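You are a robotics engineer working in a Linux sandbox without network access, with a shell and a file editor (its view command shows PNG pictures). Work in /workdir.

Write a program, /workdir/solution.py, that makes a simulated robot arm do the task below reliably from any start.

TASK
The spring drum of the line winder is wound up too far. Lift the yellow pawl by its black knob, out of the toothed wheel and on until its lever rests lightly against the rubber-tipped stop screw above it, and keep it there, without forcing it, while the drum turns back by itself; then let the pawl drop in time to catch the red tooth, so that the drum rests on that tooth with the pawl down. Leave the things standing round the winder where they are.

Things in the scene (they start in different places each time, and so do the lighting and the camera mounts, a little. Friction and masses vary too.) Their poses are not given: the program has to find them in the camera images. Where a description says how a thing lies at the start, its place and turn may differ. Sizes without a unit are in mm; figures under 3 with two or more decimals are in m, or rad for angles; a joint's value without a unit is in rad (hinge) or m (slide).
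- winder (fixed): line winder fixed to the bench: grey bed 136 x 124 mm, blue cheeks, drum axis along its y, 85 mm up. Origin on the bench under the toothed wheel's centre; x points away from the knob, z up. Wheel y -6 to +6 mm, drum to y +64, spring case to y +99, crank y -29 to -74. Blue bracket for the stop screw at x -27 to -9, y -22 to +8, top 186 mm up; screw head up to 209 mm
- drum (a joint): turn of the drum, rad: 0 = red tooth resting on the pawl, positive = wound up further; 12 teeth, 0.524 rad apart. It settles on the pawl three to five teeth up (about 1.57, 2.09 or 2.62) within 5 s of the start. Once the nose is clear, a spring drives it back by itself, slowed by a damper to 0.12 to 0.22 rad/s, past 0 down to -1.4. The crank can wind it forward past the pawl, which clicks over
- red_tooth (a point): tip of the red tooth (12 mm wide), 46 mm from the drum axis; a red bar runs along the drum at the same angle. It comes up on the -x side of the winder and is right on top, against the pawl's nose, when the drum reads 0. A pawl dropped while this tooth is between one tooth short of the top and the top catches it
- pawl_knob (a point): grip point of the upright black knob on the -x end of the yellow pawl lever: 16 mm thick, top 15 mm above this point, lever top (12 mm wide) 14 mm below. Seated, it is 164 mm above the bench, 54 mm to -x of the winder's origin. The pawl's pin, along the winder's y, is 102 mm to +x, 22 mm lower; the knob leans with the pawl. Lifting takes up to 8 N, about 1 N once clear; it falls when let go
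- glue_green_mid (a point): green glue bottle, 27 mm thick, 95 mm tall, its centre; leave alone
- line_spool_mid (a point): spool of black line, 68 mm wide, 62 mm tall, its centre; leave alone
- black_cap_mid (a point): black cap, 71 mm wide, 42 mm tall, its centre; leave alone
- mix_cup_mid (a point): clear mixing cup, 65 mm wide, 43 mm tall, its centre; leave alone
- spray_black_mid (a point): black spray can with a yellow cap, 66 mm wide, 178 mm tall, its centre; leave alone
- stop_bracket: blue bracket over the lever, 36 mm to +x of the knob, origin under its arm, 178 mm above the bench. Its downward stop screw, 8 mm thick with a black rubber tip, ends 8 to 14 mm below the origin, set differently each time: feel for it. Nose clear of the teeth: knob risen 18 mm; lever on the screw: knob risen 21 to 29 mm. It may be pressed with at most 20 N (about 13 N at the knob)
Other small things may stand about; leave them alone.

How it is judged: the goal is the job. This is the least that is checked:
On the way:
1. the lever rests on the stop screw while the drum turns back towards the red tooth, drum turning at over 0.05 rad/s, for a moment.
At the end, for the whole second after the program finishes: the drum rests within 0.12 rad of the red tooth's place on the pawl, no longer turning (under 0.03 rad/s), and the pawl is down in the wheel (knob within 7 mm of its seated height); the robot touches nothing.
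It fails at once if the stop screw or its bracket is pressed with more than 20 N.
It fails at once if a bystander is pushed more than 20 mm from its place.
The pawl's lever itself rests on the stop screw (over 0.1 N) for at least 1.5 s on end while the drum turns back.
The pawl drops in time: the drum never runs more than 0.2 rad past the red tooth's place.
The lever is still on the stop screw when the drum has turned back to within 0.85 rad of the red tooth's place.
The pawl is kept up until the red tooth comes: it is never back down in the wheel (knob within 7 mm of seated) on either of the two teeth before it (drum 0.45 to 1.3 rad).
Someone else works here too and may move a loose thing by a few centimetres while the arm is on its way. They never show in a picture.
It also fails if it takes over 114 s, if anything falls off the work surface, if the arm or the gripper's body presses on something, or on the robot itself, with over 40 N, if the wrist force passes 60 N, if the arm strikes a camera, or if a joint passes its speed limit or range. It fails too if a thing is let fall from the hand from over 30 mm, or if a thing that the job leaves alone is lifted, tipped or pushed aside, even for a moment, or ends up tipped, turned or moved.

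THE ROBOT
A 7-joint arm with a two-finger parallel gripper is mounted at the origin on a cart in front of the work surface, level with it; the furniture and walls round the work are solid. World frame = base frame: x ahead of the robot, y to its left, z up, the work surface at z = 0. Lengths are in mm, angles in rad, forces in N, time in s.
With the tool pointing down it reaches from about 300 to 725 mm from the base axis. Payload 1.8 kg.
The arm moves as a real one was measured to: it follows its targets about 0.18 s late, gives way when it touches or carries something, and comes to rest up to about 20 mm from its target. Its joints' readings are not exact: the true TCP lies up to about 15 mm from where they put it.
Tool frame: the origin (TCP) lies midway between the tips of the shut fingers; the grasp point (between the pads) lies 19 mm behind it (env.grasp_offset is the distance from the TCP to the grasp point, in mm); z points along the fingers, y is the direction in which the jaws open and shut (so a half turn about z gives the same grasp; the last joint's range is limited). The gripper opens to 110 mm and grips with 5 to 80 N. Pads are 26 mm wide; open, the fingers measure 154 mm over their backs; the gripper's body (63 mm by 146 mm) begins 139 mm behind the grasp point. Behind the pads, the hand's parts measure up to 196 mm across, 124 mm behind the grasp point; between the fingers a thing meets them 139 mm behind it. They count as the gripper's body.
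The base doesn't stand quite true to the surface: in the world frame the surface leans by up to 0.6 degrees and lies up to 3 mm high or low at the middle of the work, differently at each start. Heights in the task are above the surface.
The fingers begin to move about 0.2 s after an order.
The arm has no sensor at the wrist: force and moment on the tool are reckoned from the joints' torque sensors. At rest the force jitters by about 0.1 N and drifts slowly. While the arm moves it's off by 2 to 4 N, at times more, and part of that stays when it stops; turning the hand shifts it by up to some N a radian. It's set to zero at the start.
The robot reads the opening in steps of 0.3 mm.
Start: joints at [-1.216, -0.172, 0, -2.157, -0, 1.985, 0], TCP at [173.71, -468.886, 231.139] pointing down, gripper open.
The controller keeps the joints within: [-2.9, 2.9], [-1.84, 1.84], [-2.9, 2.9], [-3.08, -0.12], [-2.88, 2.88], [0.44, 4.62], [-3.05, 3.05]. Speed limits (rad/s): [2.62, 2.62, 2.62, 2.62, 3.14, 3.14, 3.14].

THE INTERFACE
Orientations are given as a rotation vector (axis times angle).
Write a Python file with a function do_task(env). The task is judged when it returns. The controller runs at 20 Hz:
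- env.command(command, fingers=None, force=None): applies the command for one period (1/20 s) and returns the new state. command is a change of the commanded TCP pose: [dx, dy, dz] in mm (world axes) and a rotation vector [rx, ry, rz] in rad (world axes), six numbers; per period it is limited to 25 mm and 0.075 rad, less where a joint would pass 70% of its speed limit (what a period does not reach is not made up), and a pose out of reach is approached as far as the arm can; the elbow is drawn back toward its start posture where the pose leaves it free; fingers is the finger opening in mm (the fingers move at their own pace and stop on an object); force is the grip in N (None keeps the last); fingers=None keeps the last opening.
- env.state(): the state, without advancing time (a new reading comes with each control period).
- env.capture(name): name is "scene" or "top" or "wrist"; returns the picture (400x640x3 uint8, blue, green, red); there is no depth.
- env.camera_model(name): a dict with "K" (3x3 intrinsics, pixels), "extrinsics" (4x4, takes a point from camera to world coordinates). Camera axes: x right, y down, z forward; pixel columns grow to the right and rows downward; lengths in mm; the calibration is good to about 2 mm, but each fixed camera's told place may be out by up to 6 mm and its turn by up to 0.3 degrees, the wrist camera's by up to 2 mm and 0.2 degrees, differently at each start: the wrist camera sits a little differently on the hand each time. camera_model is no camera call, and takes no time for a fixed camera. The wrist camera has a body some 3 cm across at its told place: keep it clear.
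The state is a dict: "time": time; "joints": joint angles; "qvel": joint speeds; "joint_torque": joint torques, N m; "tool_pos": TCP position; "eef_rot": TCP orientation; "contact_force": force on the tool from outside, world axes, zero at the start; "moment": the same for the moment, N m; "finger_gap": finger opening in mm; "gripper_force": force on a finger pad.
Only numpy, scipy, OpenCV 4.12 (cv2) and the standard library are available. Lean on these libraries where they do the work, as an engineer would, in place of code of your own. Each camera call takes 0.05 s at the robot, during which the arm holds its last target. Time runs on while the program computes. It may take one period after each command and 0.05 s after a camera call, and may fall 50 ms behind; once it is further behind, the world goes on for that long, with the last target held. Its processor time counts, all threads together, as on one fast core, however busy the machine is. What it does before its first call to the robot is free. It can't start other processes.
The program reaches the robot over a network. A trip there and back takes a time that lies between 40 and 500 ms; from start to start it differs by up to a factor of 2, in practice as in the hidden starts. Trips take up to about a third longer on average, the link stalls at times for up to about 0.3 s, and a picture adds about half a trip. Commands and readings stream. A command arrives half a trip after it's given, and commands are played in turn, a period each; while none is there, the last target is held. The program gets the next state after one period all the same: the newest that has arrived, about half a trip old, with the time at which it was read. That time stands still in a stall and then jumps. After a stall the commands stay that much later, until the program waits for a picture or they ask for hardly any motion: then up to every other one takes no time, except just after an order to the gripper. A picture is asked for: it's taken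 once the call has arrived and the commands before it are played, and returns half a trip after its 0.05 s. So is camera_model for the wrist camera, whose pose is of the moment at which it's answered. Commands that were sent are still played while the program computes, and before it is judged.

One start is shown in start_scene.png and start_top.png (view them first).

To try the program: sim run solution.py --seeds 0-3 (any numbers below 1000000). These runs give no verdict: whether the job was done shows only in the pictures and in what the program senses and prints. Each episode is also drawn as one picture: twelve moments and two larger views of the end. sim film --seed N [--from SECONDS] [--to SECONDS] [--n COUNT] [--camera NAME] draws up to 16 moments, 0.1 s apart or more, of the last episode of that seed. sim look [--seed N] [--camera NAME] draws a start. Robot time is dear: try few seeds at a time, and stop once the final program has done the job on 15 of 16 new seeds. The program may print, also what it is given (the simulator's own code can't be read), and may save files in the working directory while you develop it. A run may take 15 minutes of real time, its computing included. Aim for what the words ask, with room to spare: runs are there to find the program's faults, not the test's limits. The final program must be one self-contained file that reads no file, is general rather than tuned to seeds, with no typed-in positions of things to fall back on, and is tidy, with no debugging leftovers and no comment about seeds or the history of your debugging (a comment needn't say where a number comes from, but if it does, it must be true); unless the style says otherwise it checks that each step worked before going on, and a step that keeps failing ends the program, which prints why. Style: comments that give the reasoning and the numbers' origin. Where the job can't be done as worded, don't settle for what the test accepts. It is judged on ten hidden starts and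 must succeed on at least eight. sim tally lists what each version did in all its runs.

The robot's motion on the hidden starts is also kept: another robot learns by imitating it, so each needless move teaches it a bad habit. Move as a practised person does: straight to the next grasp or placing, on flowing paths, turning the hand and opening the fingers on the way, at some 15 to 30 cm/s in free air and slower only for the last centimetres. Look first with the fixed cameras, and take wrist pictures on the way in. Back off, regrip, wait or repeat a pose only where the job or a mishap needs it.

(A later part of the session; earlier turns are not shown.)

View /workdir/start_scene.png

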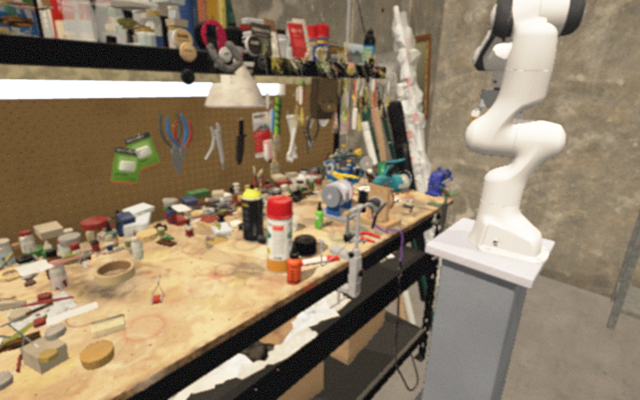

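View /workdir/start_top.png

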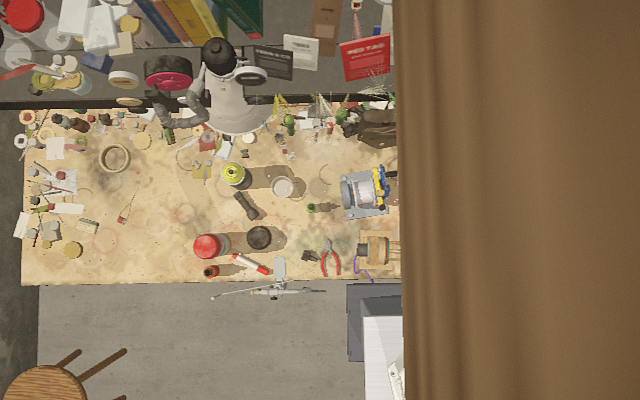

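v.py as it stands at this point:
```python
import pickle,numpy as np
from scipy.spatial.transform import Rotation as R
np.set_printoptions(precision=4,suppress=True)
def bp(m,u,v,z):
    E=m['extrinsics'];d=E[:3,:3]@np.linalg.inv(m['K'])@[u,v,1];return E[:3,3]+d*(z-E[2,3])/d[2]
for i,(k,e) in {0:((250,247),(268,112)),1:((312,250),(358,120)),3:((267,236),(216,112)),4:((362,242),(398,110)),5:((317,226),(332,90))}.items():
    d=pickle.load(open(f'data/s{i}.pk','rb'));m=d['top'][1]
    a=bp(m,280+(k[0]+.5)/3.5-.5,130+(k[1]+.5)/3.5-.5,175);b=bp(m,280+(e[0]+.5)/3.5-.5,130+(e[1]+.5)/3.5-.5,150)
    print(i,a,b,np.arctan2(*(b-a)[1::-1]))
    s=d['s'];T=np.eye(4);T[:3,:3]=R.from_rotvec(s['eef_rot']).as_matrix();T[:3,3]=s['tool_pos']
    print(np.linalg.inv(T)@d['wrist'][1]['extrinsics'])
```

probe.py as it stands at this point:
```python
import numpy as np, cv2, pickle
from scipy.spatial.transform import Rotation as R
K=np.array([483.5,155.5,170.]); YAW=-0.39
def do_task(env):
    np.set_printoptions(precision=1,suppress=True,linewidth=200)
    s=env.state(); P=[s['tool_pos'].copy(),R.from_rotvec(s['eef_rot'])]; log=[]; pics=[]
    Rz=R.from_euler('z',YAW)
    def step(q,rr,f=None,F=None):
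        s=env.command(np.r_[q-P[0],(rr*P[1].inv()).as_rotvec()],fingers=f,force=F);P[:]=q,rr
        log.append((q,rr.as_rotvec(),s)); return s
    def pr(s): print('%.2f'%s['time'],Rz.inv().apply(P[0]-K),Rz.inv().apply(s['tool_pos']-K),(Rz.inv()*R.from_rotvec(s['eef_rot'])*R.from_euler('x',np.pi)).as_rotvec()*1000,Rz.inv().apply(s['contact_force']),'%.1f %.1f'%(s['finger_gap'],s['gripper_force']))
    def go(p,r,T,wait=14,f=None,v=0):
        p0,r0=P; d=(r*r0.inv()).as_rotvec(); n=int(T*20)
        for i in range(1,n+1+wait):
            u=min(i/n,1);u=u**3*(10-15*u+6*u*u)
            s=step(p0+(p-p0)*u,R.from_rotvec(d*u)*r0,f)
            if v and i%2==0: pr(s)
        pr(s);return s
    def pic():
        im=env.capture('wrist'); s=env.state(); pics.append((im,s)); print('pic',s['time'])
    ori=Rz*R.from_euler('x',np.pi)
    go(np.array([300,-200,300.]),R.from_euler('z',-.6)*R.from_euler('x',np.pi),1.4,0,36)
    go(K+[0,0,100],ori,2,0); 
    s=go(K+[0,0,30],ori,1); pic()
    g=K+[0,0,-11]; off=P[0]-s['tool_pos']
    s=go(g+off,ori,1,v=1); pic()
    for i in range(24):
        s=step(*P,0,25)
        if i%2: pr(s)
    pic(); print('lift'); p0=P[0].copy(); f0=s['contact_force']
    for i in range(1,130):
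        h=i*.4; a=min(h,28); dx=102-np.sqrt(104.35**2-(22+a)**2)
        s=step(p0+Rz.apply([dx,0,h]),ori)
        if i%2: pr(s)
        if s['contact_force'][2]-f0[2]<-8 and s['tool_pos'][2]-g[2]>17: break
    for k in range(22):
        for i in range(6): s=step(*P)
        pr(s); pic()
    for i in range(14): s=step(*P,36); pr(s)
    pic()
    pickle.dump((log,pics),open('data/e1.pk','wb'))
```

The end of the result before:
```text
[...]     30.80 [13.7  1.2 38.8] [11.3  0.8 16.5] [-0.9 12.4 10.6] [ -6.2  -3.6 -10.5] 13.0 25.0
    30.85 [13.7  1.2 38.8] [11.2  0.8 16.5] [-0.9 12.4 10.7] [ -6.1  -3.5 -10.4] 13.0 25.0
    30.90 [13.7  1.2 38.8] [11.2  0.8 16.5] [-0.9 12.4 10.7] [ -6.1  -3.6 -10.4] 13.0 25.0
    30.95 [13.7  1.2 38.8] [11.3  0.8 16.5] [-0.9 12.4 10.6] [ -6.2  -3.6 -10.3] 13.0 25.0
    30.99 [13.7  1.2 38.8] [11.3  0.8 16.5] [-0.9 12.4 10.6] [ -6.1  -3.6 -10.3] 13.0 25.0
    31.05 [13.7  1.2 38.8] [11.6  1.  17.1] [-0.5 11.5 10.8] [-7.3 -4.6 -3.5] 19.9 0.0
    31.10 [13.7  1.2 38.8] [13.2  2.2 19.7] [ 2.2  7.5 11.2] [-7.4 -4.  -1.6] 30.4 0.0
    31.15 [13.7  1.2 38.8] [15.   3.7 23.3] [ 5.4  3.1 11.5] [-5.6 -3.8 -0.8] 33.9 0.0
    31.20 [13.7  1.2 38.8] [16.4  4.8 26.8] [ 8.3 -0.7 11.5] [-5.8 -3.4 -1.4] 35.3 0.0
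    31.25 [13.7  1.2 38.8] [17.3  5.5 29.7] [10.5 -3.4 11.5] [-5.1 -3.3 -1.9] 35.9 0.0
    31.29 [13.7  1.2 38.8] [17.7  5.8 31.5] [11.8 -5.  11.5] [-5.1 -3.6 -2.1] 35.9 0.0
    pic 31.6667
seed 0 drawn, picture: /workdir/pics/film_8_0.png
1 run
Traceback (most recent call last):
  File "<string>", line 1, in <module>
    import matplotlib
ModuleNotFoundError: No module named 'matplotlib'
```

```bash
cd /workdir; cat > v.py <<'E'
import pickle,cv2,numpy as np
log,pics=pickle.load(open('data/e1.pk','rb'))
L=[]
for i in [0,1,2,3,8,11,13,15,17,19,21,25]:
    im,s=pics[i];z=cv2.resize(im[20:260,200:400],None,fx=2.4,fy=2.4,interpolation=cv2.INTER_CUBIC);z=(255*(z/255)**.7).astype('uint8')
    cv2.putText(z,'%.1f'%s['time'],(5,25),0,.8,(255,255,255),2);L.append(z)
cv2.imwrite('w.png',np.vstack([np.hstack(L[i:i+4]) for i in(0,4,8)]))
E
python3 v.py
```

View /workdir/w.png

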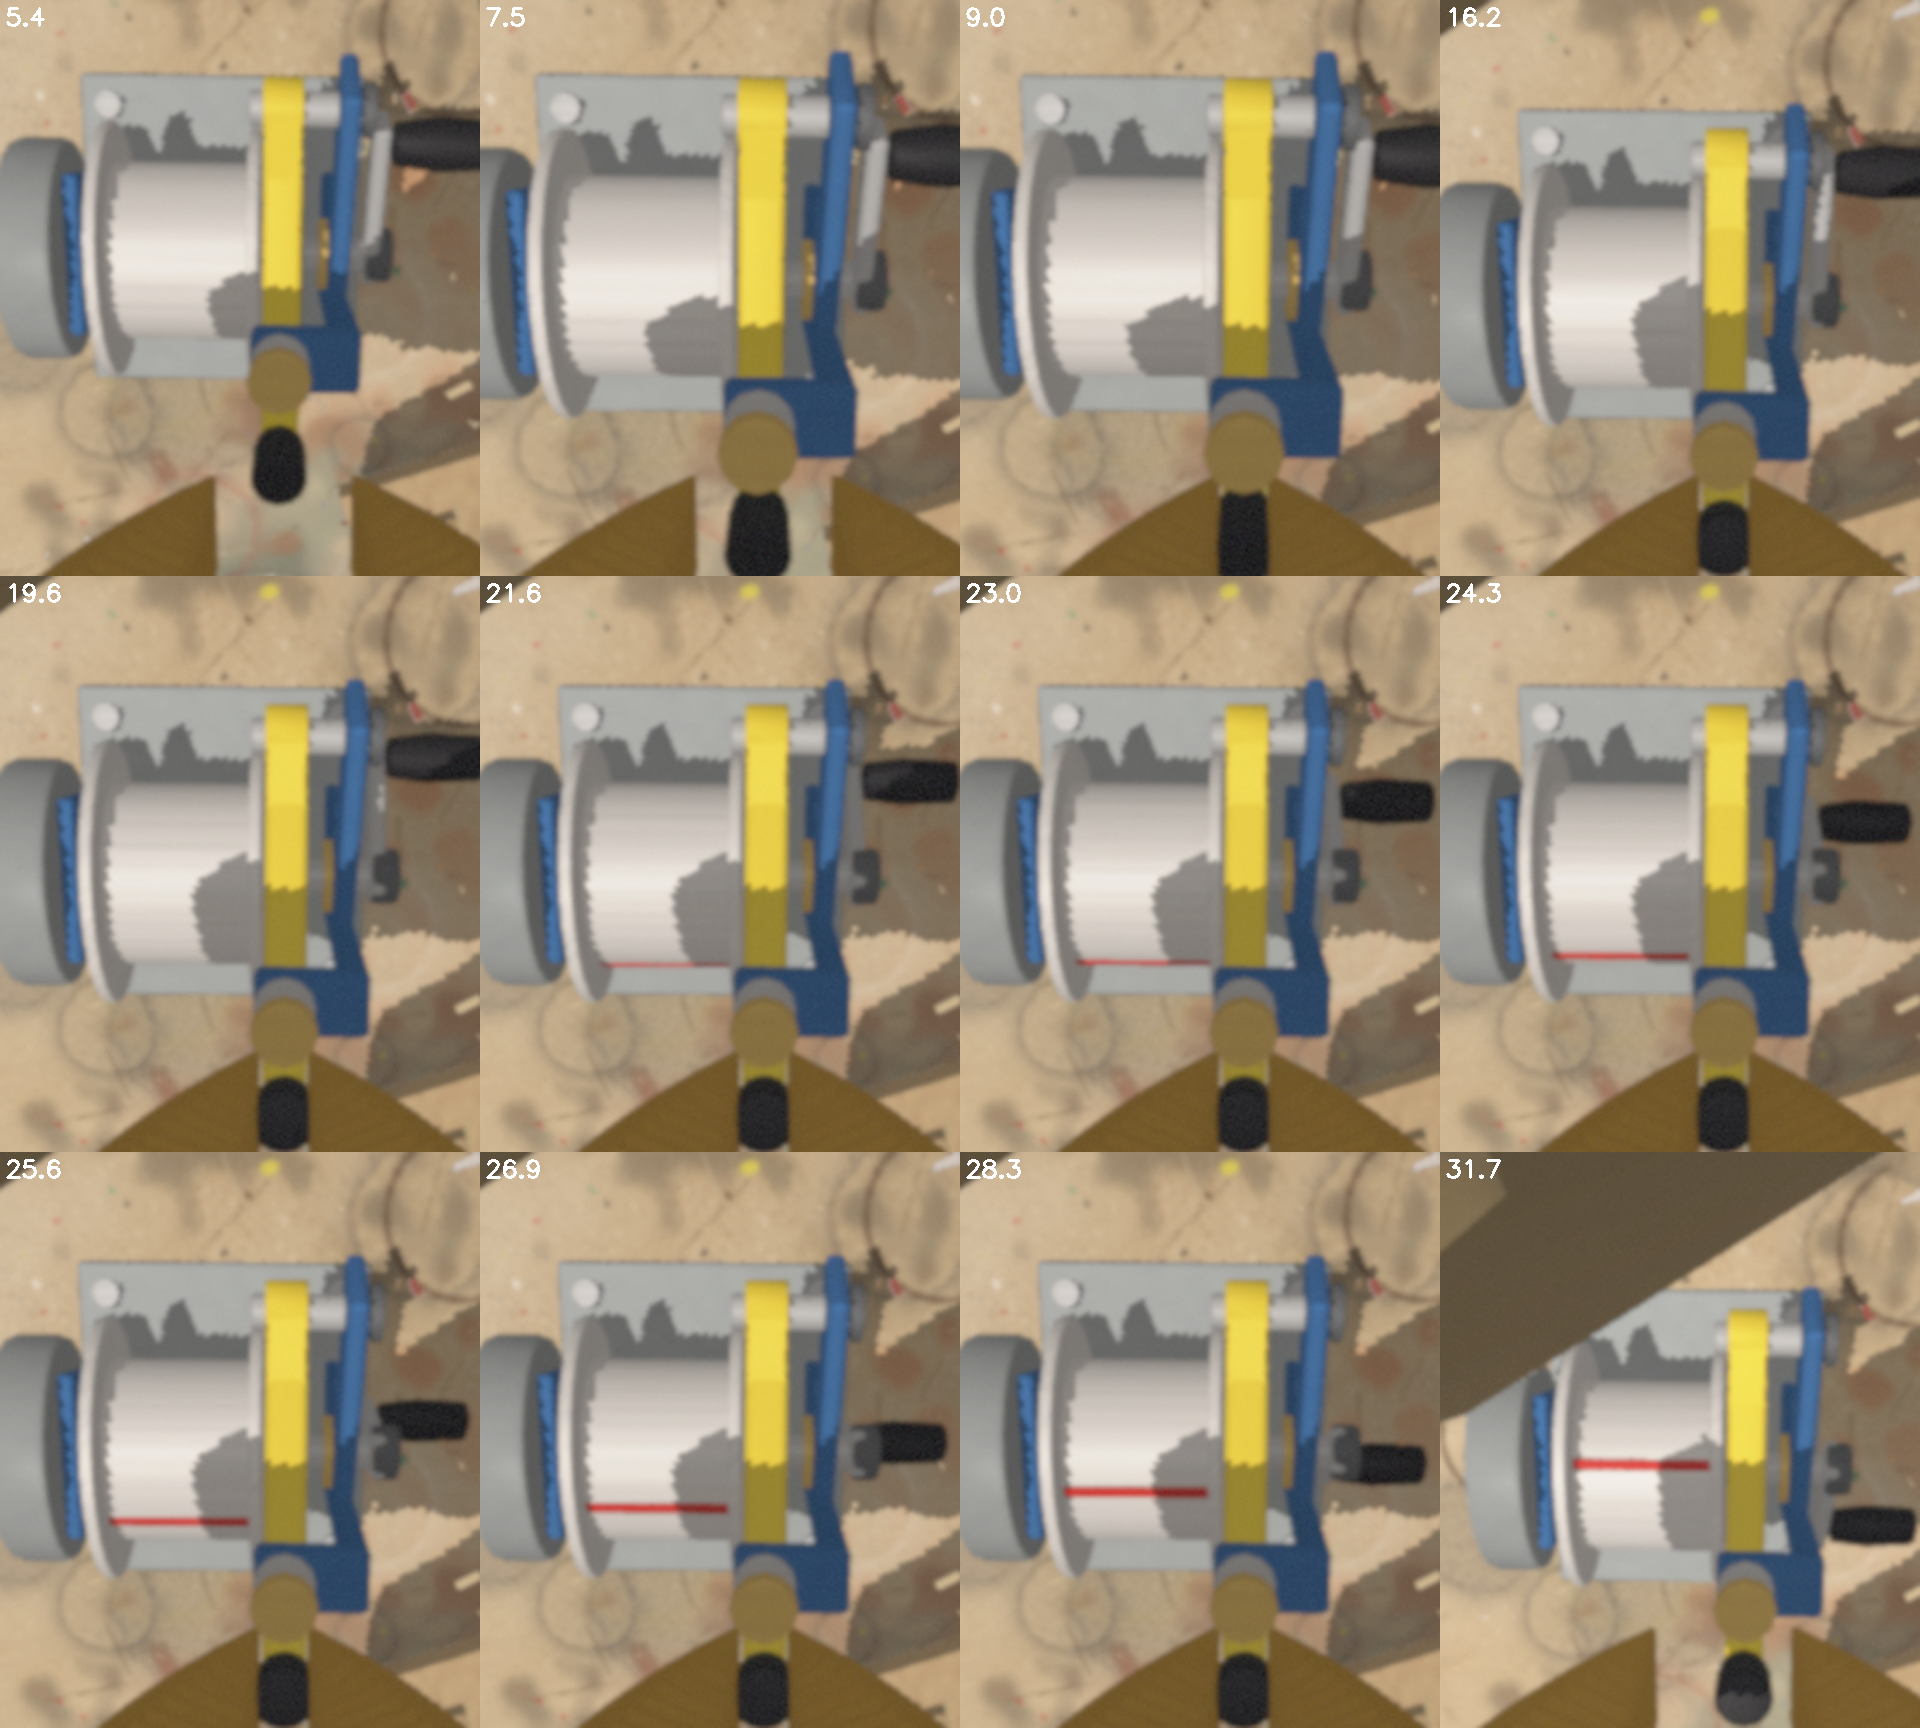

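```bash
cd /workdir; cat > v.py <<'E'
import pickle,cv2,numpy as np
log,pics=pickle.load(open('data/e1.pk','rb'))
L=[]
for i in [0,1,3,15,24,25]:
    im,s=pics[i];z=(255*(im/255)**.7).astype('uint8')
    cv2.putText(z,'%.1f'%s['time'],(5,25),0,.8,(255,255,255),2);L.append(z)
cv2.imwrite('w.png',np.vstack([np.hstack(L[i:i+3]) for i in(0,3)]))
E
python3 v.py
```

View /workdir/w.png

View /workdir/pics/film_8_0.png

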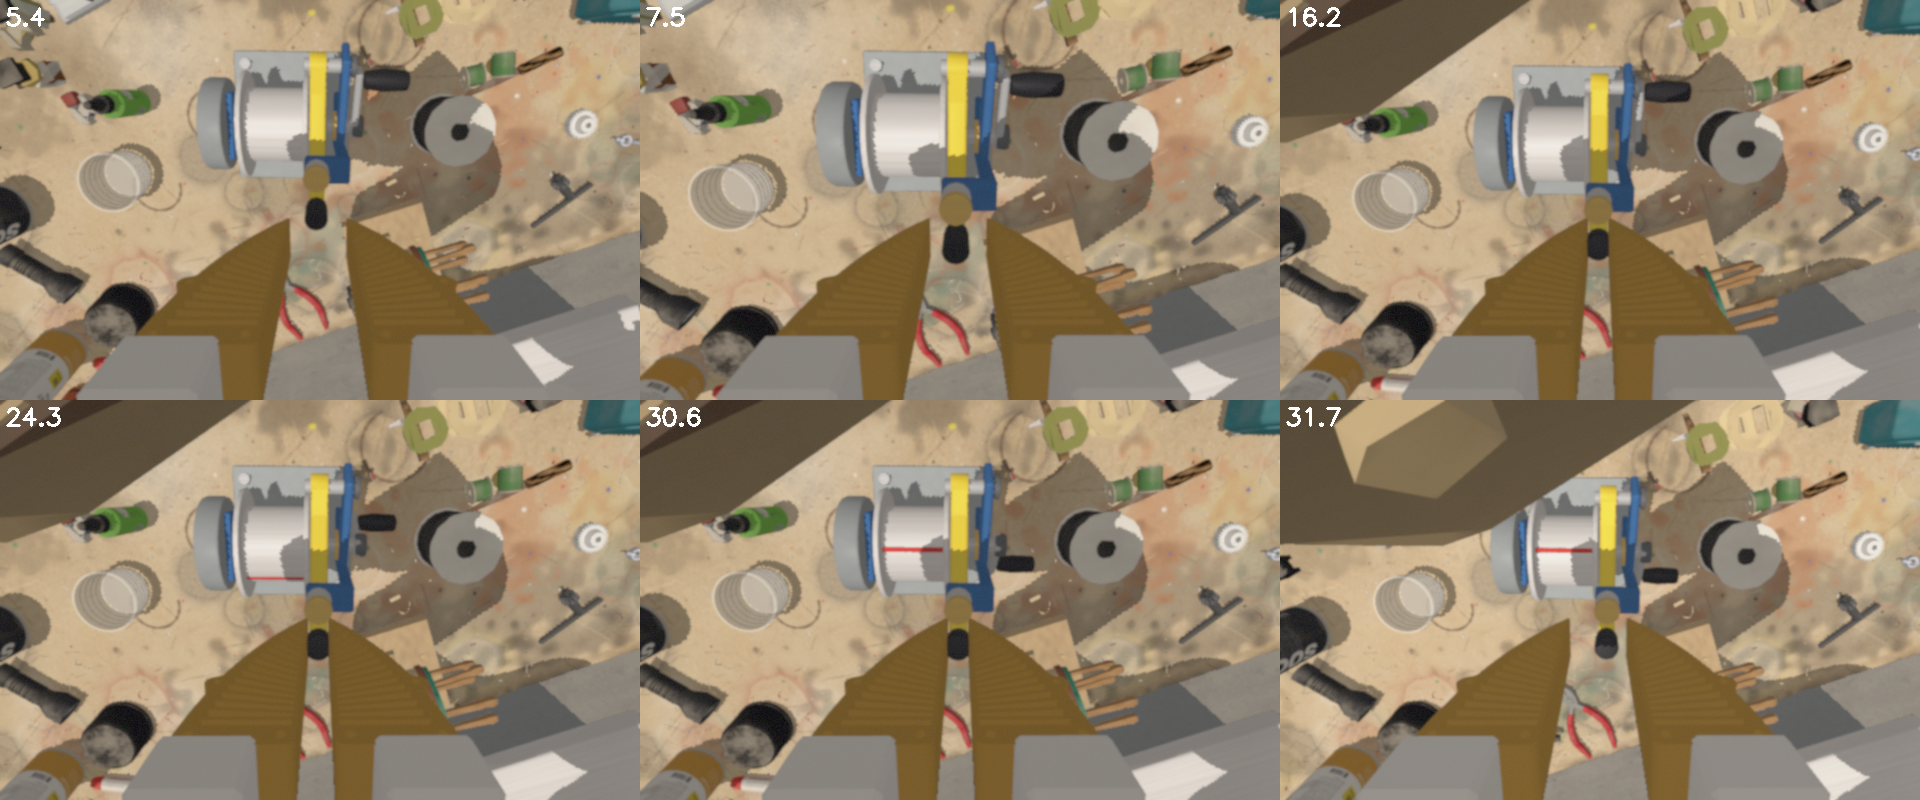

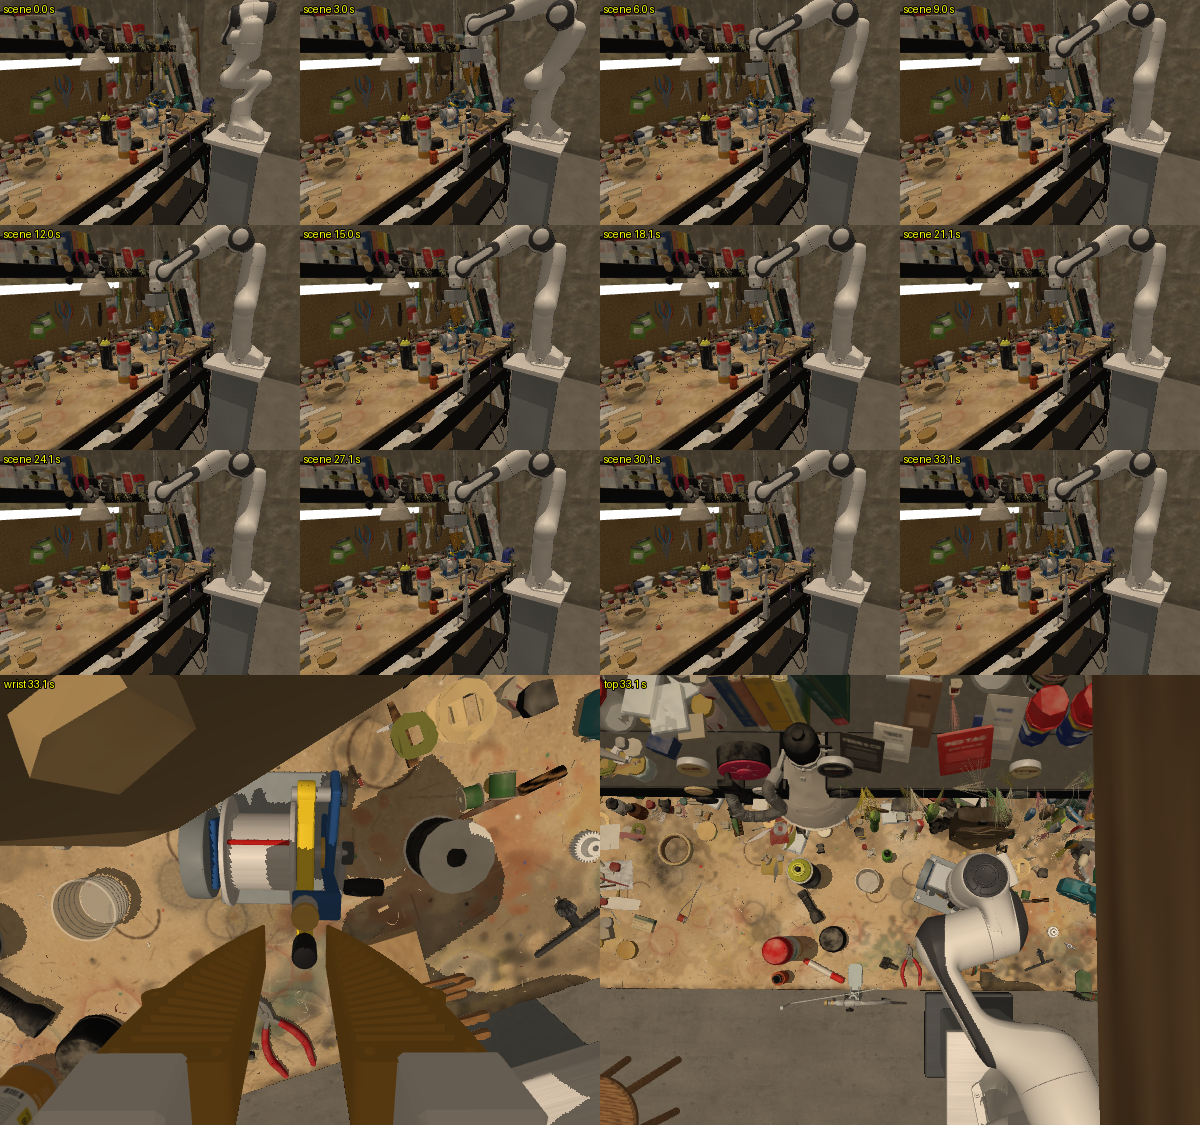

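```bash
cd /workdir; cat > solution.py <<'E'
"""Let the line winder's drum run back to its red tooth.

The fixed cameras find the winder; two wrist pictures on the way in place it
relative to the hand. The hand pinches the knob, lifts it until it feels the
stop screw, watches the drum's red bar come up, and lets go half a tooth early.

Units: mm, rad, N, s. "Winder frame" is the task's: origin on the bench under
the toothed wheel, x away from the knob, y along the drum.
"""
import cv2
import numpy as np
from scipy.ndimage import map_coordinates
from scipy.optimize import least_squares
from scipy.spatial.transform import Rotation

DT = 0.05                         # control period

# ---- The winder (from the task unless marked as measured) ----
KNOB = np.array([-54.0, 0.0, 164.0])
PIN_AHEAD = 102.0                 # from the knob to the pawl's pin
AXIS_HEIGHT = 85.0
TOOTH = 0.524
BAR_RADIUS = 33.0                 # red bar on the drum, measured in wrist pictures
NOSE_CLEAR = 18.0                 # knob rise that frees the drum
STOP_RISE = (21.0, 29.0)          # knob rise at which the lever may meet the screw
DRUM_SPEED = (0.12, 0.22)

# ---- The grasp ----
# The wrist camera sits 84 mm ahead of the fingers and 219 mm up. With the hand
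# upright it comes close to what hangs from the shelf; leaning back by 0.35 rad
# puts it above the fingertips, and leans the fingers away from the bracket.
LEAN = 0.35
GRIP_DEPTH = 11.0                 # fingertips past the grip point; the lever is 14 below it
OPENING = 36.0                    # 10 mm to spare on each side of the 16 mm knob
GRIP_FORCE = 25.0                 # ample for the 8 N lift, yet the knob can pivot in the pads
HELD_GAP = (10.0, 19.0)           # the knob reads 13 mm when gripped (measured)
FAR_LOOK = 95.0                   # clears the screw head even if the first estimate is 30 mm out
NEAR_LOOK = 32.0                  # fingertips about 15 mm above the knob's top

# ---- The lift ----
# Measured: against the screw the arm is a spring of about 1 N/mm, and a command
# shows in the readings some 0.45 s later. Creeping at 6 mm/s thus adds under 3 N
# after the touch is felt, and covers the 11 mm from "nose clear" to the highest
# screw setting well within the 3.3 s the fastest drum needs to reach 0.85 rad.
CREEP_SPEED = 6.0
TOUCH_FORCE = 1.5                 # rise in pull, with the hand stalled, that means "screw"
MAX_PULL = 12.0                   # as read; the reading is 2 to 3 N high when rising (measured)

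# ---- The drop ----
# The pawl must land between 0.45 rad and 0. Aim a little early of the middle,
# as a stall of the link can only make it later.
DROP_ANGLE = 0.28
FINGER_DELAY = 0.2


class Failure(Exception):
    """A step did not work; the message says why."""


# ------------------------------------------------------------------ geometry

def frame(position, rotation):
    matrix = np.eye(4)
    matrix[:3, :3], matrix[:3, 3] = rotation.as_matrix(), position
    return matrix


def transform(matrix, points):
    return points @ matrix[:3, :3].T + matrix[:3, 3]


def heading(winder):
    return np.arctan2(winder[1, 0], winder[0, 0])


class View:
    """A picture with the camera's intrinsics and its pose in the world."""

    def __init__(self, image, intrinsics, pose):
        self.image = image.astype(np.float32)
        self.intrinsics, self.pose = intrinsics, pose
        self.matrix = intrinsics @ np.linalg.inv(pose)[:3]

    def project(self, points):
        pixels = transform(self.matrix, points)
        return pixels[..., :2] / pixels[..., 2:]


def sample(channel, pixels, outside=0.0):
    return map_coordinates(channel, [pixels[..., 1], pixels[..., 0]], order=1, cval=outside)


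# ------------------------------------------- rough search by the parts' colours

# Points of the winder frame and the colour expected there. "bare" points lie
# just outside the bed, so that a wide grey floor does not pass for it.
LANDMARKS = {
    "yellow": [(x, 0, 148) for x in (-38, 0, 12, 24, 36, 48)],
    "black": [(-54, 0, 166), (-54, 0, 174)],
    "blue": [(-18, -17, 182), (-18, -18, 165), (15, -18, 115), (35, -18, 135)],
    "grey": [(-25, 87, 95), (0, 87, 110), (25, 87, 95), (0, 93, 70), (-18, 50, 100),
             (18, 50, 100), (-18, 25, 105), (18, 25, 105), (-58, 80, 5), (-58, 45, 5),
             (-58, 15, 5), (58, 80, 5), (58, 45, 5)],
    "bare": [(-82, 80, 0), (-82, 45, 0), (-82, 15, 0), (82, 80, 0), (82, 45, 0),
             (-55, 110, 0), (55, 110, 0)],
}
LANDMARK_WEIGHT = {"yellow": 1.0, "black": 0.3, "blue": 0.5, "grey": 1.0, "bare": 1.0}


def colour_maps(image):
    """How much each pixel looks like each colour. Ratios make light and shade alike."""
    blue, green, red = cv2.split(image)
    value = np.maximum(np.maximum(blue, green), red) + 10
    black = np.clip((0.55 - value / cv2.blur(value, (61, 61))) / 0.2, 0, 1)
    grey = np.clip((0.24 - abs(red - blue) / value) / 0.1, 0, 1) * (1 - black)
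    return {"yellow": np.clip(((np.minimum(red, green) - blue) / value - 0.33) / 0.15, 0, 1),
            "blue": np.clip(((blue - red) / value - 0.15) / 0.25, 0, 1),
            "black": black, "grey": grey, "bare": -grey}


def best_placing(views, maps, xs, ys, yaws, blur):
    """Score every (x, y, yaw) on the bench; blur (mm) bridges the grid's steps."""
    places = np.stack(np.meshgrid(xs, ys, [0.0]), -1).reshape(-1, 3)
    turns = Rotation.from_euler("z", yaws).as_matrix()
    scores = np.zeros((len(yaws), len(places)), np.float32)
    for view, colours in zip(views, maps):
        distance = np.linalg.norm(view.pose[:3, 3] - places.mean(0))
        sigma = blur * view.intrinsics[0, 0] / distance
        origins = transform(view.matrix, places).T.astype(np.float32)
        for name, points in LANDMARKS.items():
            soft = cv2.GaussianBlur(colours[name], (0, 0), sigma)
            offsets = (view.matrix[:, :3] @ turns @ np.transpose(points)).astype(np.float32)
            u, v, w = (offsets[:, i].reshape(-1, 1) + origins[i] for i in range(3))
            seen = cv2.remap(soft, u / w, v / w, cv2.INTER_LINEAR)
            scores += LANDMARK_WEIGHT[name] * seen.reshape(len(yaws), len(points), -1).mean(1)
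    turn, place = np.unravel_index(scores.argmax(), scores.shape)
    return places[place, 0], places[place, 1], yaws[turn], scores.max()


def search(views, centre, span, step):
    """Best winder pose within centre +- span in (x, y, yaw), and its score."""
    maps = [colour_maps(view.image) for view in views]
    span, step = np.array(span, float), np.array(step, float)
    for _ in range(2):
        axes = [np.arange(c - s, c + s + d / 2, d) for c, s, d in zip(centre, span, step)]
        *centre, score = best_placing(views, maps, *axes, blur=0.4 * step[0])
        span, step = 2 * step, step / 4
    return frame([centre[0], centre[1], 0], Rotation.from_euler("z", centre[2])), score


# ------------------------------------------ fine fit to the parts' outlines

RING = np.exp(2j * np.pi * np.arange(32) / 32)


def box(xs, ys, zs):
    return np.array([(x, y, z) for x in xs for y in ys for z in zs], float)


def post(x, rings):
    """Upright round part at y = 0, from (radius, height) pairs."""
    return np.array([(x + r * c.real, r * c.imag, z) for r, z in rings for c in RING])


def roller(x, z, radius, ys):
    """Cylinder along y."""
    return np.array([(x + radius * c.real, y, z + radius * c.imag) for y in ys for c in RING])


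# Convex parts, in the order in which they hide each other from above. Sizes the
# task does not give were fitted to wrist pictures from six directions. With each
# goes the mix of (blue, green, red) that is higher on it than round it, or None
# if it only hides others (the screw head's height differs from start to start).
DARK, YELLOW, COOL = (-0.33, -0.33, -0.33), (-1, 0.5, 0.5), (1, 0, -1)
PARTS = {
    "screw": (post(-18, [(8, 186), (7.5, 209)]), None),
    "knob": (post(-54, [(6.4, 179), (7.8, 177.6), (7.8, 151.2), (6.4, 149.8)]), DARK),
    "bracket": (box((-26.2, -9.3), (-21, 7.1), (178, 186)), COOL),
    "lever": (np.vstack([roller(48, 142, 8.2, (-5.5, 5.5)),
                         box((-62,), (-5.5, 5.5), (144, 150))]), YELLOW),
    "cheek": (box((-27, 58), (-40, -12), (70, 150)), None),
    "drum": (roller(0, AXIS_HEIGHT, 43, (-6, 74)), None),
    "case": (roller(0, AXIS_HEIGHT, 39.3, (74.5, 95)), COOL),
    "bed": (box((-67.7, 68.2), (-34, 90), (0, 4.6)), COOL),
}
# A finger in the tool frame, y counted from its pad (measured in wrist pictures).
FINGER = np.vstack([box((-half, half), (0, thick), (-back,)) for half, thick, back in
                    [(10.5, 3, 0), (13, 16, 30), (13, 30, 70), (13, 40, 120)]])


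def find_edges(channel, pixels, normals, reach, least):
    """Distance along each normal to the channel's steepest fall, and whether there is one."""
    along = np.arange(-reach - 1, reach + 1.01, 0.5)
    profile = sample(channel, pixels[:, None] + along[:, None] * normals[:, None], np.nan)
    fall = np.nan_to_num(profile[:, :-4] - profile[:, 4:])     # over 2 px, the picture's blur
    peak, top = fall.argmax(1), fall.max(1)
    near = abs(np.arange(fall.shape[1]) - peak[:, None]) <= 4
    weight = np.clip(fall - 0.6 * top[:, None], 0, None) * near
    found = (top > least) & (peak > 0) & (peak < fall.shape[1] - 1)
    return weight @ along[2:-2] / (weight.sum(1) + 1e-9), found


def match_outlines(view, winder, fingers, reach):
    """Pair visible outline points of the model with edges in the picture."""
    hidden = np.zeros(view.image.shape[:2], np.uint8)

    def hide(pixels):
        hull = cv2.convexHull(pixels.round().astype(np.int32))
        cv2.fillConvexPoly(hidden, hull, 1)
        cv2.polylines(hidden, [hull], True, 1, 5)

    for finger in fingers:
        hide(view.project(finger))
    matches = []
    for name, (corners, mix) in PARTS.items():
        outline = view.project(transform(winder, corners))
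        if mix is not None:
            start = cv2.convexHull(outline.astype(np.float32), returnPoints=False).ravel()
            end = np.roll(start, -1)
            sides = outline[end] - outline[start]
            lengths = np.linalg.norm(sides, axis=1)
            marks = np.arange(1, lengths.sum(), 2.5)
            side = np.searchsorted(lengths.cumsum(), marks)
            share = 1 - (lengths.cumsum()[side] - marks) / lengths[side]
            points = corners[start[side]] + share[:, None] * (corners[end] - corners[start])[side]
            normals = sides[side][:, ::-1] * [1, -1] / lengths[side, None]
            pixels = view.project(transform(winder, points))
            shift, found = find_edges(view.image @ np.float32(mix), pixels, normals, reach, 8)
            found &= sample(hidden, pixels, 1) == 0
            matches.append((points[found], normals[found],
                            (pixels + shift[:, None] * normals)[found], np.full(found.sum(), name)))
        hide(outline)
    return [np.concatenate(column) for column in zip(*matches)]


def fit_winder(view, winder, fingers):
    """Refine the winder's pose in a wrist view; None if the picture does not bear it out."""
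    for reach in (8, 5, 3, 2.5):
        points, normals, edges, names = match_outlines(view, winder, fingers, reach)
        if len(points) < 80:
            return None

        def moved(change):
            return winder @ frame(change[:3], Rotation.from_rotvec(change[3:] / 100))

        def misfit(change):
            pose = moved(change)
            gaps = ((view.project(transform(pose, points)) - edges) * normals).sum(1)
            return np.r_[gaps, pose[:2, 2] * 30]               # it stands nearly level

        result = least_squares(misfit, np.zeros(6), loss="soft_l1", f_scale=0.3, max_nfev=8)
        winder = moved(result.x)
    close = names[abs(result.fun[:-2]) < 1.0]
    enough = all((close == name).sum() >= count
                 for name, count in (("knob", 10), ("lever", 30), ("bed", 30)))
    return winder if enough else None


def jaw_offset(view, tool, gap):
    """How far along the tool's y the jaws' middle appears from where it should be.

    The wrist camera's told place may be 2 mm out. The pads, seen beside the knob,
    show that error in the one direction in which it would load the pawl sideways.
    """
    blue, _, red = cv2.split(view.image)
    orange = 1 - blue / (red + 5)
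    shifts = []
    for side in (-1, 1):
        edge = np.array([(12, side * gap / 2, -back) for back in range(6, 40, 2)], float)
        pixels = view.project(transform(tool, edge))
        inward = view.project(transform(tool, edge - [0, side, 0])) - pixels
        scale = np.linalg.norm(inward, axis=1)                 # px per mm
        shift, found = find_edges(orange, pixels, inward / scale[:, None], 8, 0.06)
        if found.sum() < 6:
            return 0.0
        shifts.append(-side * np.median((shift / scale)[found]))
    return float(np.clip(np.mean(shifts), -3, 3))


def drum_angle(view, winder):
    """The drum's angle read from its red bar, or None while that is out of sight."""
    angles = np.arange(-0.8, 1.4, 0.01)                        # the side that faces the camera
    angle, y = np.meshgrid(angles, np.arange(18.0, 54.0, 2.0))
    surface = np.stack([-BAR_RADIUS * np.sin(angle), y,
                        AXIS_HEIGHT + BAR_RADIUS * np.cos(angle)], -1)
    blue, green, red = cv2.split(view.image)
    redness = (red - 2 * green + blue) / (red + 20)            # about 0 on white, wood and fingers
    profile = np.median(sample(redness, view.project(transform(winder, surface))), axis=0)
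    weight = np.clip(profile - 0.5 * profile.max(), 0, None)
    if profile.max() < 0.2 or weight[0] > 0 or weight[-1] > 0:
        return None
    return float(weight @ angles / weight.sum())


# ----------------------------------------------------------------------- the arm

class Arm:
    """Keeps the commanded pose, since the robot only takes changes to it."""

    def __init__(self, env):
        self.env = env
        self.state = env.state()
        self.target = self.position.copy()
        self.turn = Rotation.from_rotvec(self.state["eef_rot"])
        # Asked once, at rest; later the camera's pose follows from the state.
        model = env.camera_model("wrist")
        self.state = env.state()
        self.intrinsics = np.array(model["K"])
        self.mount = np.linalg.inv(self.tool) @ model["extrinsics"]

    @property
    def position(self):
        return np.array(self.state["tool_pos"])

    @property
    def tool(self):
        return frame(self.position, Rotation.from_rotvec(self.state["eef_rot"]))

    @property
    def time(self):
        return self.state["time"]

    def step(self, target=None, turn=None, **gripper):
        target = self.target if target is None else target
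        turn = self.turn if turn is None else turn
        change = np.r_[target - self.target, (turn * self.turn.inv()).as_rotvec()]
        self.state = self.env.command(change, **gripper)
        self.target, self.turn = target, turn

    def hold(self, seconds, **gripper):
        for _ in range(round(seconds / DT)):
            self.step(**gripper)

    def move(self, goal, turn, speed, via=(), ramp=0.35, **gripper):
        """Follow a Bezier curve at the given speed, easing in and out over `ramp` seconds."""
        curve = np.array([self.target, *via, goal])[:, None]
        share = np.linspace(0, 1, 200)[:, None]
        while len(curve) > 1:
            curve = curve[:-1] * (1 - share) + curve[1:] * share
        curve = curve[0]
        distance = np.r_[0, np.linalg.norm(np.diff(curve, axis=0), axis=1).cumsum()]
        first, swing = self.turn, (turn * self.turn.inv()).as_rotvec()
        cruise = max(distance[-1] / speed, np.linalg.norm(swing) / 0.8, DT)
        ease = np.hanning(round(ramp / DT) + 2)[1:-1]
        progress = np.convolve(np.ones(int(np.ceil(cruise / DT))), ease).cumsum()
        for done in progress / progress[-1]:
            point = np.array([np.interp(done * distance[-1], distance, axis) for axis in curve.T])
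            self.step(point, Rotation.from_rotvec(done * swing) * first, **gripper)

    def look(self):
        image = self.env.capture("wrist")
        self.state = self.env.state()
        return View(image, self.intrinsics, self.tool @ self.mount)

    def fingers(self):
        """Both fingers' corners in the world."""
        finger = FINGER + [0, self.state["finger_gap"] / 2, 0]
        return [transform(self.tool, finger * [1, side, 1]) for side in (-1, 1)]


# --------------------------------------------------------------------- the steps

def hand_pose(winder, back):
    """TCP `back` mm short of the knob's grip point along the fingers, jaws across the lever."""
    turn = Rotation.from_euler("ZYX", [heading(winder), -LEAN, np.pi])
    return transform(winder, KNOB) - turn.apply([0, 0, back]), turn


def find_winder(env):
    """Rough pose from both fixed cameras, as either may have part of it hidden."""
    for _ in range(2):
        views = []
        for name in ("top", "scene"):
            model = env.camera_model(name)
            views.append(View(env.capture(name), model["K"], model["extrinsics"]))
        # Everywhere on the bench within the arm's reach, with the knob on the near side.
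        winder, score = search(views, (550, 0, 0), (204, 456, 0.9), (12, 12, 0.15))
        if score > 1.0:
            return winder
    raise Failure("the fixed cameras do not show the winder")


def sight_winder(arm, winder, rough):
    """Pose of the winder from a wrist picture, as the arm's own readings would put it.

    Going by this pose cancels the error of the joints' readings, which changes
    little over the last few centimetres.
    """
    for _ in range(3):
        view = arm.look()
        guess = winder
        if rough:
            guess, _ = search([view], (*winder[:2, 3], heading(winder)), (72, 72, 0.6), (6, 6, 0.1))
        fitted = fit_winder(view, guess, arm.fingers())
        if fitted is not None:
            fitted[:3, 3] -= arm.tool[:3, 1] * jaw_offset(view, arm.tool, arm.state["finger_gap"])
            return fitted
        rough = True
    raise Failure("the wrist camera does not show the winder where it was expected")


def travel(arm, winder):
    """One arch over the things on the bench, turning the hand and narrowing the jaws."""
    goal, turn = hand_pose(winder, FAR_LOOK)
    via = [arm.target + 0.3 * (goal - arm.target) + [0, 0, 50],
           arm.target + 0.9 * (goal - arm.target) + [0, 0, 50]]
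    arm.move(goal, turn, 280, via, ramp=0.7, fingers=OPENING, force=GRIP_FORCE)
    return sight_winder(arm, winder, rough=True)


def grip_knob(arm, winder):
    """Take the knob; returns the winder's pose and the force reading of the free hand."""
    for _ in range(3):
        arm.move(*hand_pose(winder, NEAR_LOOK), 150, fingers=OPENING)
        arm.hold(0.2)                                          # the arm follows 0.18 s late
        while arm.time < 4.8:                                  # the pawl is seated by 5 s
            arm.step()
        winder = sight_winder(arm, winder, rough=False)
        # The arm rests some mm off its target, and by the same again after a like move.
        goal, turn = hand_pose(winder, -GRIP_DEPTH)
        arm.move(goal + arm.target - arm.position, turn, 70)
        # The fingers start 0.2 s after the order, just as the arm comes to rest.
        zero, deadline = None, arm.time + 2.0
        while arm.time < deadline and arm.state["gripper_force"] < 0.8 * GRIP_FORCE:
            if zero is None or arm.state["finger_gap"] > OPENING - 4:
                zero = np.array(arm.state["contact_force"])
            arm.step(fingers=0.0)
        arm.hold(0.1)
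        if holds_knob(arm):
            return winder, zero
        print("missed the knob: the fingers read %.1f mm" % arm.state["finger_gap"])
        arm.hold(0.3, fingers=OPENING)
    raise Failure("could not grip the knob")


def holds_knob(arm):
    return HELD_GAP[0] < arm.state["finger_gap"] < HELD_GAP[1]


class Pawl:
    """The gripped pawl: how far it has risen, how hard it is pulled, and moving it."""

    def __init__(self, arm, winder, zero):
        self.arm, self.zero = arm, zero
        self.ahead, self.up = winder[:3, 0], winder[:3, 2]
        self.seat, self.first_target = arm.position, arm.target
        self.ordered = 0.0                                     # commanded rise

    @property
    def rise(self):
        return (self.arm.position - self.seat) @ self.up

    def arc(self):
        """Where the pads' centre, 25 mm above the pin when seated (measured), is round the pin."""
        height = 25 + np.clip(self.rise, 0, STOP_RISE[1])
        return np.sqrt(PIN_AHEAD ** 2 + 25 ** 2 - height ** 2), height

    @property
    def pull(self):
        """Force along the knob's arc; only this part reaches the screw."""
        reach, height = self.arc()
        tangent = (height * self.ahead + reach * self.up) / np.hypot(reach, height)
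        return (self.zero - self.arm.state["contact_force"]) @ tangent

    def lift(self, distance):
        """Raise the target, and move it forward as the knob swings towards the pin."""
        self.ordered += distance
        # The target runs some 20 mm ahead of the hand, mostly to beat the joints'
        # friction, which is far lower forwards than upwards (measured).
        forward = PIN_AHEAD - self.arc()[0] + 0.2 * (self.ordered - self.rise)
        self.arm.step(self.first_target + self.ordered * self.up + forward * self.ahead)
        if not holds_knob(self.arm):
            raise Failure("the knob slipped out of the fingers")


def lift_to_stop(arm, pawl):
    """Lift until the hand stalls while the pull grows; returns the pull of the free pawl."""
    history, free = [], np.inf
    while pawl.ordered < 75:                                   # 29 mm of rise and twice the usual lead
        before = arm.time
        # Brisk while the target only takes up the arm's give, slow before the screw can be near.
        speed = np.interp(pawl.rise, (0, 5), (np.interp(pawl.ordered, (12, 24), (30, 14)), CREEP_SPEED))
        pawl.lift(speed * DT)
        while arm.time == before:                              # stalled link: don't push on blind
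            arm.step()
        history.append((arm.time, pawl.rise, pawl.pull))
        times, rises, pulls = np.transpose(history)
        pull = pulls[-2:].mean()
        stalled = pawl.rise - np.interp(arm.time - 0.25, times, rises) < 0.5
        if pawl.rise > NOSE_CLEAR - 2:
            free = min(free, pull)
        # The pads' give makes the hand's rise differ from the knob's by a mm or two.
        if pawl.rise > STOP_RISE[0] - 2.5 and (pull > MAX_PULL or stalled and pull > free + TOUCH_FORCE):
            return free
        if pull > MAX_PULL + 6:
            raise Failure("the pawl jams after %.0f mm" % pawl.rise)
    raise Failure("felt no stop screw in %.0f mm of rise" % pawl.rise)


def await_red_tooth(arm, pawl, winder, free):
    """Keep the lever on the screw, and return when it is time to order the fingers open."""
    seen = []
    deadline = arm.time + 5 * TOOTH / DRUM_SPEED[0] + 3
    while arm.time < deadline:
        asked = arm.time
        angle = drum_angle(arm.look(), winder)
        picture_time = arm.time - asked                        # one and a half trips and a period
        if angle is not None:
            seen.append((arm.time, angle, picture_time))
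        if len(seen) >= 2:
            times, angles, costs = np.transpose(seen[-8:])
            speed = np.clip(-np.polyfit(times, angles, 1)[0], *DRUM_SPEED)
            now = np.median((angles - speed * (arm.time - times))[-3:])
            # From the exposure to the fingers' moving: the picture's way here, the
            # order's way back (together as long as a picture takes), then their own delay.
            wait = (now - DROP_ANGLE) / speed - np.median(costs) - FINGER_DELAY
            if wait < 0.7:                                     # no time for another picture
                arm.hold(max(wait, 0))
                return speed
        # Take up any slack, should the knob have crept in the pads.
        pawl.lift(0.5 if pawl.pull < min(free + TOUCH_FORCE, MAX_PULL - 3) else 0.0)
    raise Failure("the red tooth did not come")


def let_go(arm):
    """Open the fingers so that the pawl falls, and draw the hand back along them."""
    arm.hold(FINGER_DELAY + 0.1, fingers=OPENING)
    arm.move(arm.target - arm.turn.apply([0, 0, 30]), arm.turn, 100)


def check_caught(arm, winder, speed):
    """Watch the drum run on to the pawl and stay there."""
    arm.hold(max(DROP_ANGLE / speed - 0.8, 0))
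    seen = []
    deadline = arm.time + 5
    while arm.time < deadline:
        view = arm.look()
        seated = fit_winder(view, winder, arm.fingers())       # the model has the pawl down
        angle = drum_angle(view, winder if seated is None else seated)
        if angle is None:
            continue
        # A turning drum covers at least 0.07 rad in 0.6 s.
        earlier = [old for time, old in seen if time < arm.time - 0.6]
        if earlier and abs(angle - earlier[-1]) < 0.025:
            if abs(angle) > 0.12 or seated is None:
                raise Failure("the drum stopped at %.2f rad, not with the pawl on the red tooth" % angle)
            return angle
        seen.append((arm.time, angle))
    raise Failure("the drum was not seen to come to rest")


def do_task(env):
    arm = Arm(env)
    pawl = None
    try:
        winder = travel(arm, find_winder(env))
        winder, zero = grip_knob(arm, winder)
        pawl = Pawl(arm, winder, zero)
        free = lift_to_stop(arm, pawl)
        speed = await_red_tooth(arm, pawl, winder, free)
        print("lever held on the screw: knob risen %.1f mm, pressing with about %.1f N; drum at %.2f rad/s"
              % (pawl.rise, pawl.pull - free, speed))
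        let_go(arm)
        pawl = None
        print("done: pawl down, drum at rest at %.3f rad" % check_caught(arm, winder, speed))
    except Failure as failure:
        print("stopped:", failure)
        if pawl is not None:
            let_go(arm)                                        # the pawl falls and holds the drum
E
cat > off.py <<'E'
import pickle,time,glob,numpy as np,cv2
from solution import *
np.set_printoptions(precision=2,suppress=True,linewidth=200)
for i in range(6):
    d=pickle.load(open(f'data/s{i}.pk','rb'))
    for cut in (640,380,350,0):
        im=d['top'][0].copy(); im[:,cut:]=(35,60,90)
        v=[View(im,d['top'][1]['K'],d['top'][1]['extrinsics']),View(d['scene'][0],d['scene'][1]['K'],d['scene'][1]['extrinsics'])]
        t=time.process_time();W,s=search(v,(550,0,0),(204,456,.9),(12,12,.15));print(i,cut,transform(W,KNOB),'%.2f %.2f %.2fs'%(heading(W),s,time.process_time()-t))
log,pics=pickle.load(open('data/e0.pk','rb'))
def fing(s):
    T=frame(s['tool_pos'],Rotation.from_rotvec(s['eef_rot']));f=FINGER+[0,s['finger_gap']/2,0];return T,[transform(T,f*[1,k,1]) for k in(-1,1)]
for im,m,s in pics:
    v=View(im,m['K'],m['extrinsics']);T,F=fing(s);t=time.process_time()
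    g,sc=search([v],(520,150,-.2),(72,72,.6),(6,6,.1));t1=time.process_time();W=fit_winder(v,g,F)
    print(transform(g,KNOB),heading(g),sc,None if W is None else (transform(W,KNOB),heading(W)),jaw_offset(v,T,s['finger_gap']),t1-t,time.process_time()-t1)
mount=np.linalg.inv(T)@m['extrinsics'];K=m['K']
log,pics=pickle.load(open('data/e1.pk','rb'));W=frame([534,134,5],Rotation.from_euler('z',-.39));W0=None
for im,s in pics:
    T,F=fing(s);v=View(im,K,T@mount);w=fit_winder(v,W,F)
    if W0 is None: W0=W=w
    print('%.2f'%s['time'],None if w is None else transform(w,KNOB),drum_angle(v,W0),None if w is None else drum_angle(v,w))
E
python3 off.py
```

```text
0 640 [463.95 199.07 164.  ] -0.19 4.32 0.16s
0 380 [463.95 199.07 164.  ] -0.19 4.32 0.14s
0 350 [460.61 203.07 164.  ] -0.15 3.13 0.13s
0 0 [460.95 208.07 164.  ] -0.19 2.28 0.13s
1 640 [478.05 158.88 164.  ] -0.34 4.42 0.13s
1 380 [475.75 166.78 164.  ] -0.38 3.85 0.14s
1 350 [461.53 171.65 164.  ] -0.41 2.40 0.13s
1 0 [461.53 171.65 164.  ] -0.41 2.09 0.14s
2 640 [451.05 183.12 164.  ] 0.34 4.64 0.13s
2 380 [451.05 183.12 164.  ] 0.34 4.64 0.14s
2 350 [451.05 183.12 164.  ] 0.34 3.82 0.14s
2 0 [444.41 194.04 164.  ] 0.30 2.04 0.14s
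3 640 [404.53  54.65 164.  ] -0.41 2.31 0.14s
3 380 [404.53  54.65 164.  ] -0.41 2.07 0.13s
3 350 [404.53  54.65 164.  ] -0.41 2.07 0.13s
3 0 [404.53  54.65 164.  ] -0.41 2.07 0.13s
4 640 [490.05 101.88 164.  ] -0.34 4.51 0.13s
4 380 [497.85  98.01 164.  ] -0.26 2.83 0.12s
4 350 [505.05  95.88 164.  ] -0.34 2.13 0.14s
4 0 [505.05  95.88 164.  ] -0.34 2.13 0.13s
5 640 [488.36 147.05 164.  ] -0.23 4.67 0.14s
5 380 [488.36 147.05 164.  ] -0.23 4.50 0.14s
5 350 [490.95 145.07 164.  ] -0.19 2.79 0.13s
5 0 [488.36 153.05 164.  ] -0.23 2.42 0.15s
[487.3  149.77 164.  ] -0.425 2.8 (array([484.4 , 152.08, 170.33]), np.float64(-0.3951298380427819)) 1.8718690927236623 0.027481443000000105 0.06691634000000057
[488.8  151.27 164.  ] -0.425 2.8 (array([484.59, 153.43, 170.87]), np.float64(-0.3924734422376507)) 1.8186621733469044 0.02982137200000068 0.06433077899999962
[486.76 150.03 164.  ] -0.39999999999999986 2.7999907 (array([483.85, 154.73, 170.12]), np.float64(-0.3892890341543147)) 1.6724357622171824 0.028849662999999914 0.073270752
[484.61 166.89 164.  ] -0.5 1.7457459 None 2.161094780124438 0.02717657200000012 0.06971996099999966
[482.48 171.7  164.  ] -0.475 1.6950462 None 2.088997916890566 0.027520499999999615 0.06879855100000043
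[483.98 159.7  164.  ] -0.475 2.6747851 None 1.5266980565314254 0.02905482199999998 0.07529909299999993
[484.3  151.27 164.  ] -0.425 2.6041622 None 1.9459542842134232 0.029262563999999713 0.07023739100000004
5.38 [482.81 153.89 168.89] None None
7.47 [482.05 154.93 168.25] None None
9.04 None None None
16.18 None None None
16.90 None None None
17.59 None None None
18.26 None None None
18.92 None None None
19.59 None None None
20.27 None None None
20.93 None None None
21.60 None None None
22.28 None 1.0683794340580302 None
22.96 None 0.9908580798344447 None
23.62 None 0.9079831045359904 None
24.29 None 0.8254721606752602 None
24.96 None 0.7289016598350795 None
25.64 None 0.6369751580020357 None
26.31 None 0.5400185843104257 None
26.92 None 0.44939829324774183 None
27.65 None 0.3572474977794512 None
28.32 None 0.26282971000425487 None
29.10 None 0.1602475835478776 None
29.77 None 0.07296001246108845 None
30.59 None -0.03356847314328714 None
31.67 None -0.17660823582128135 None
```

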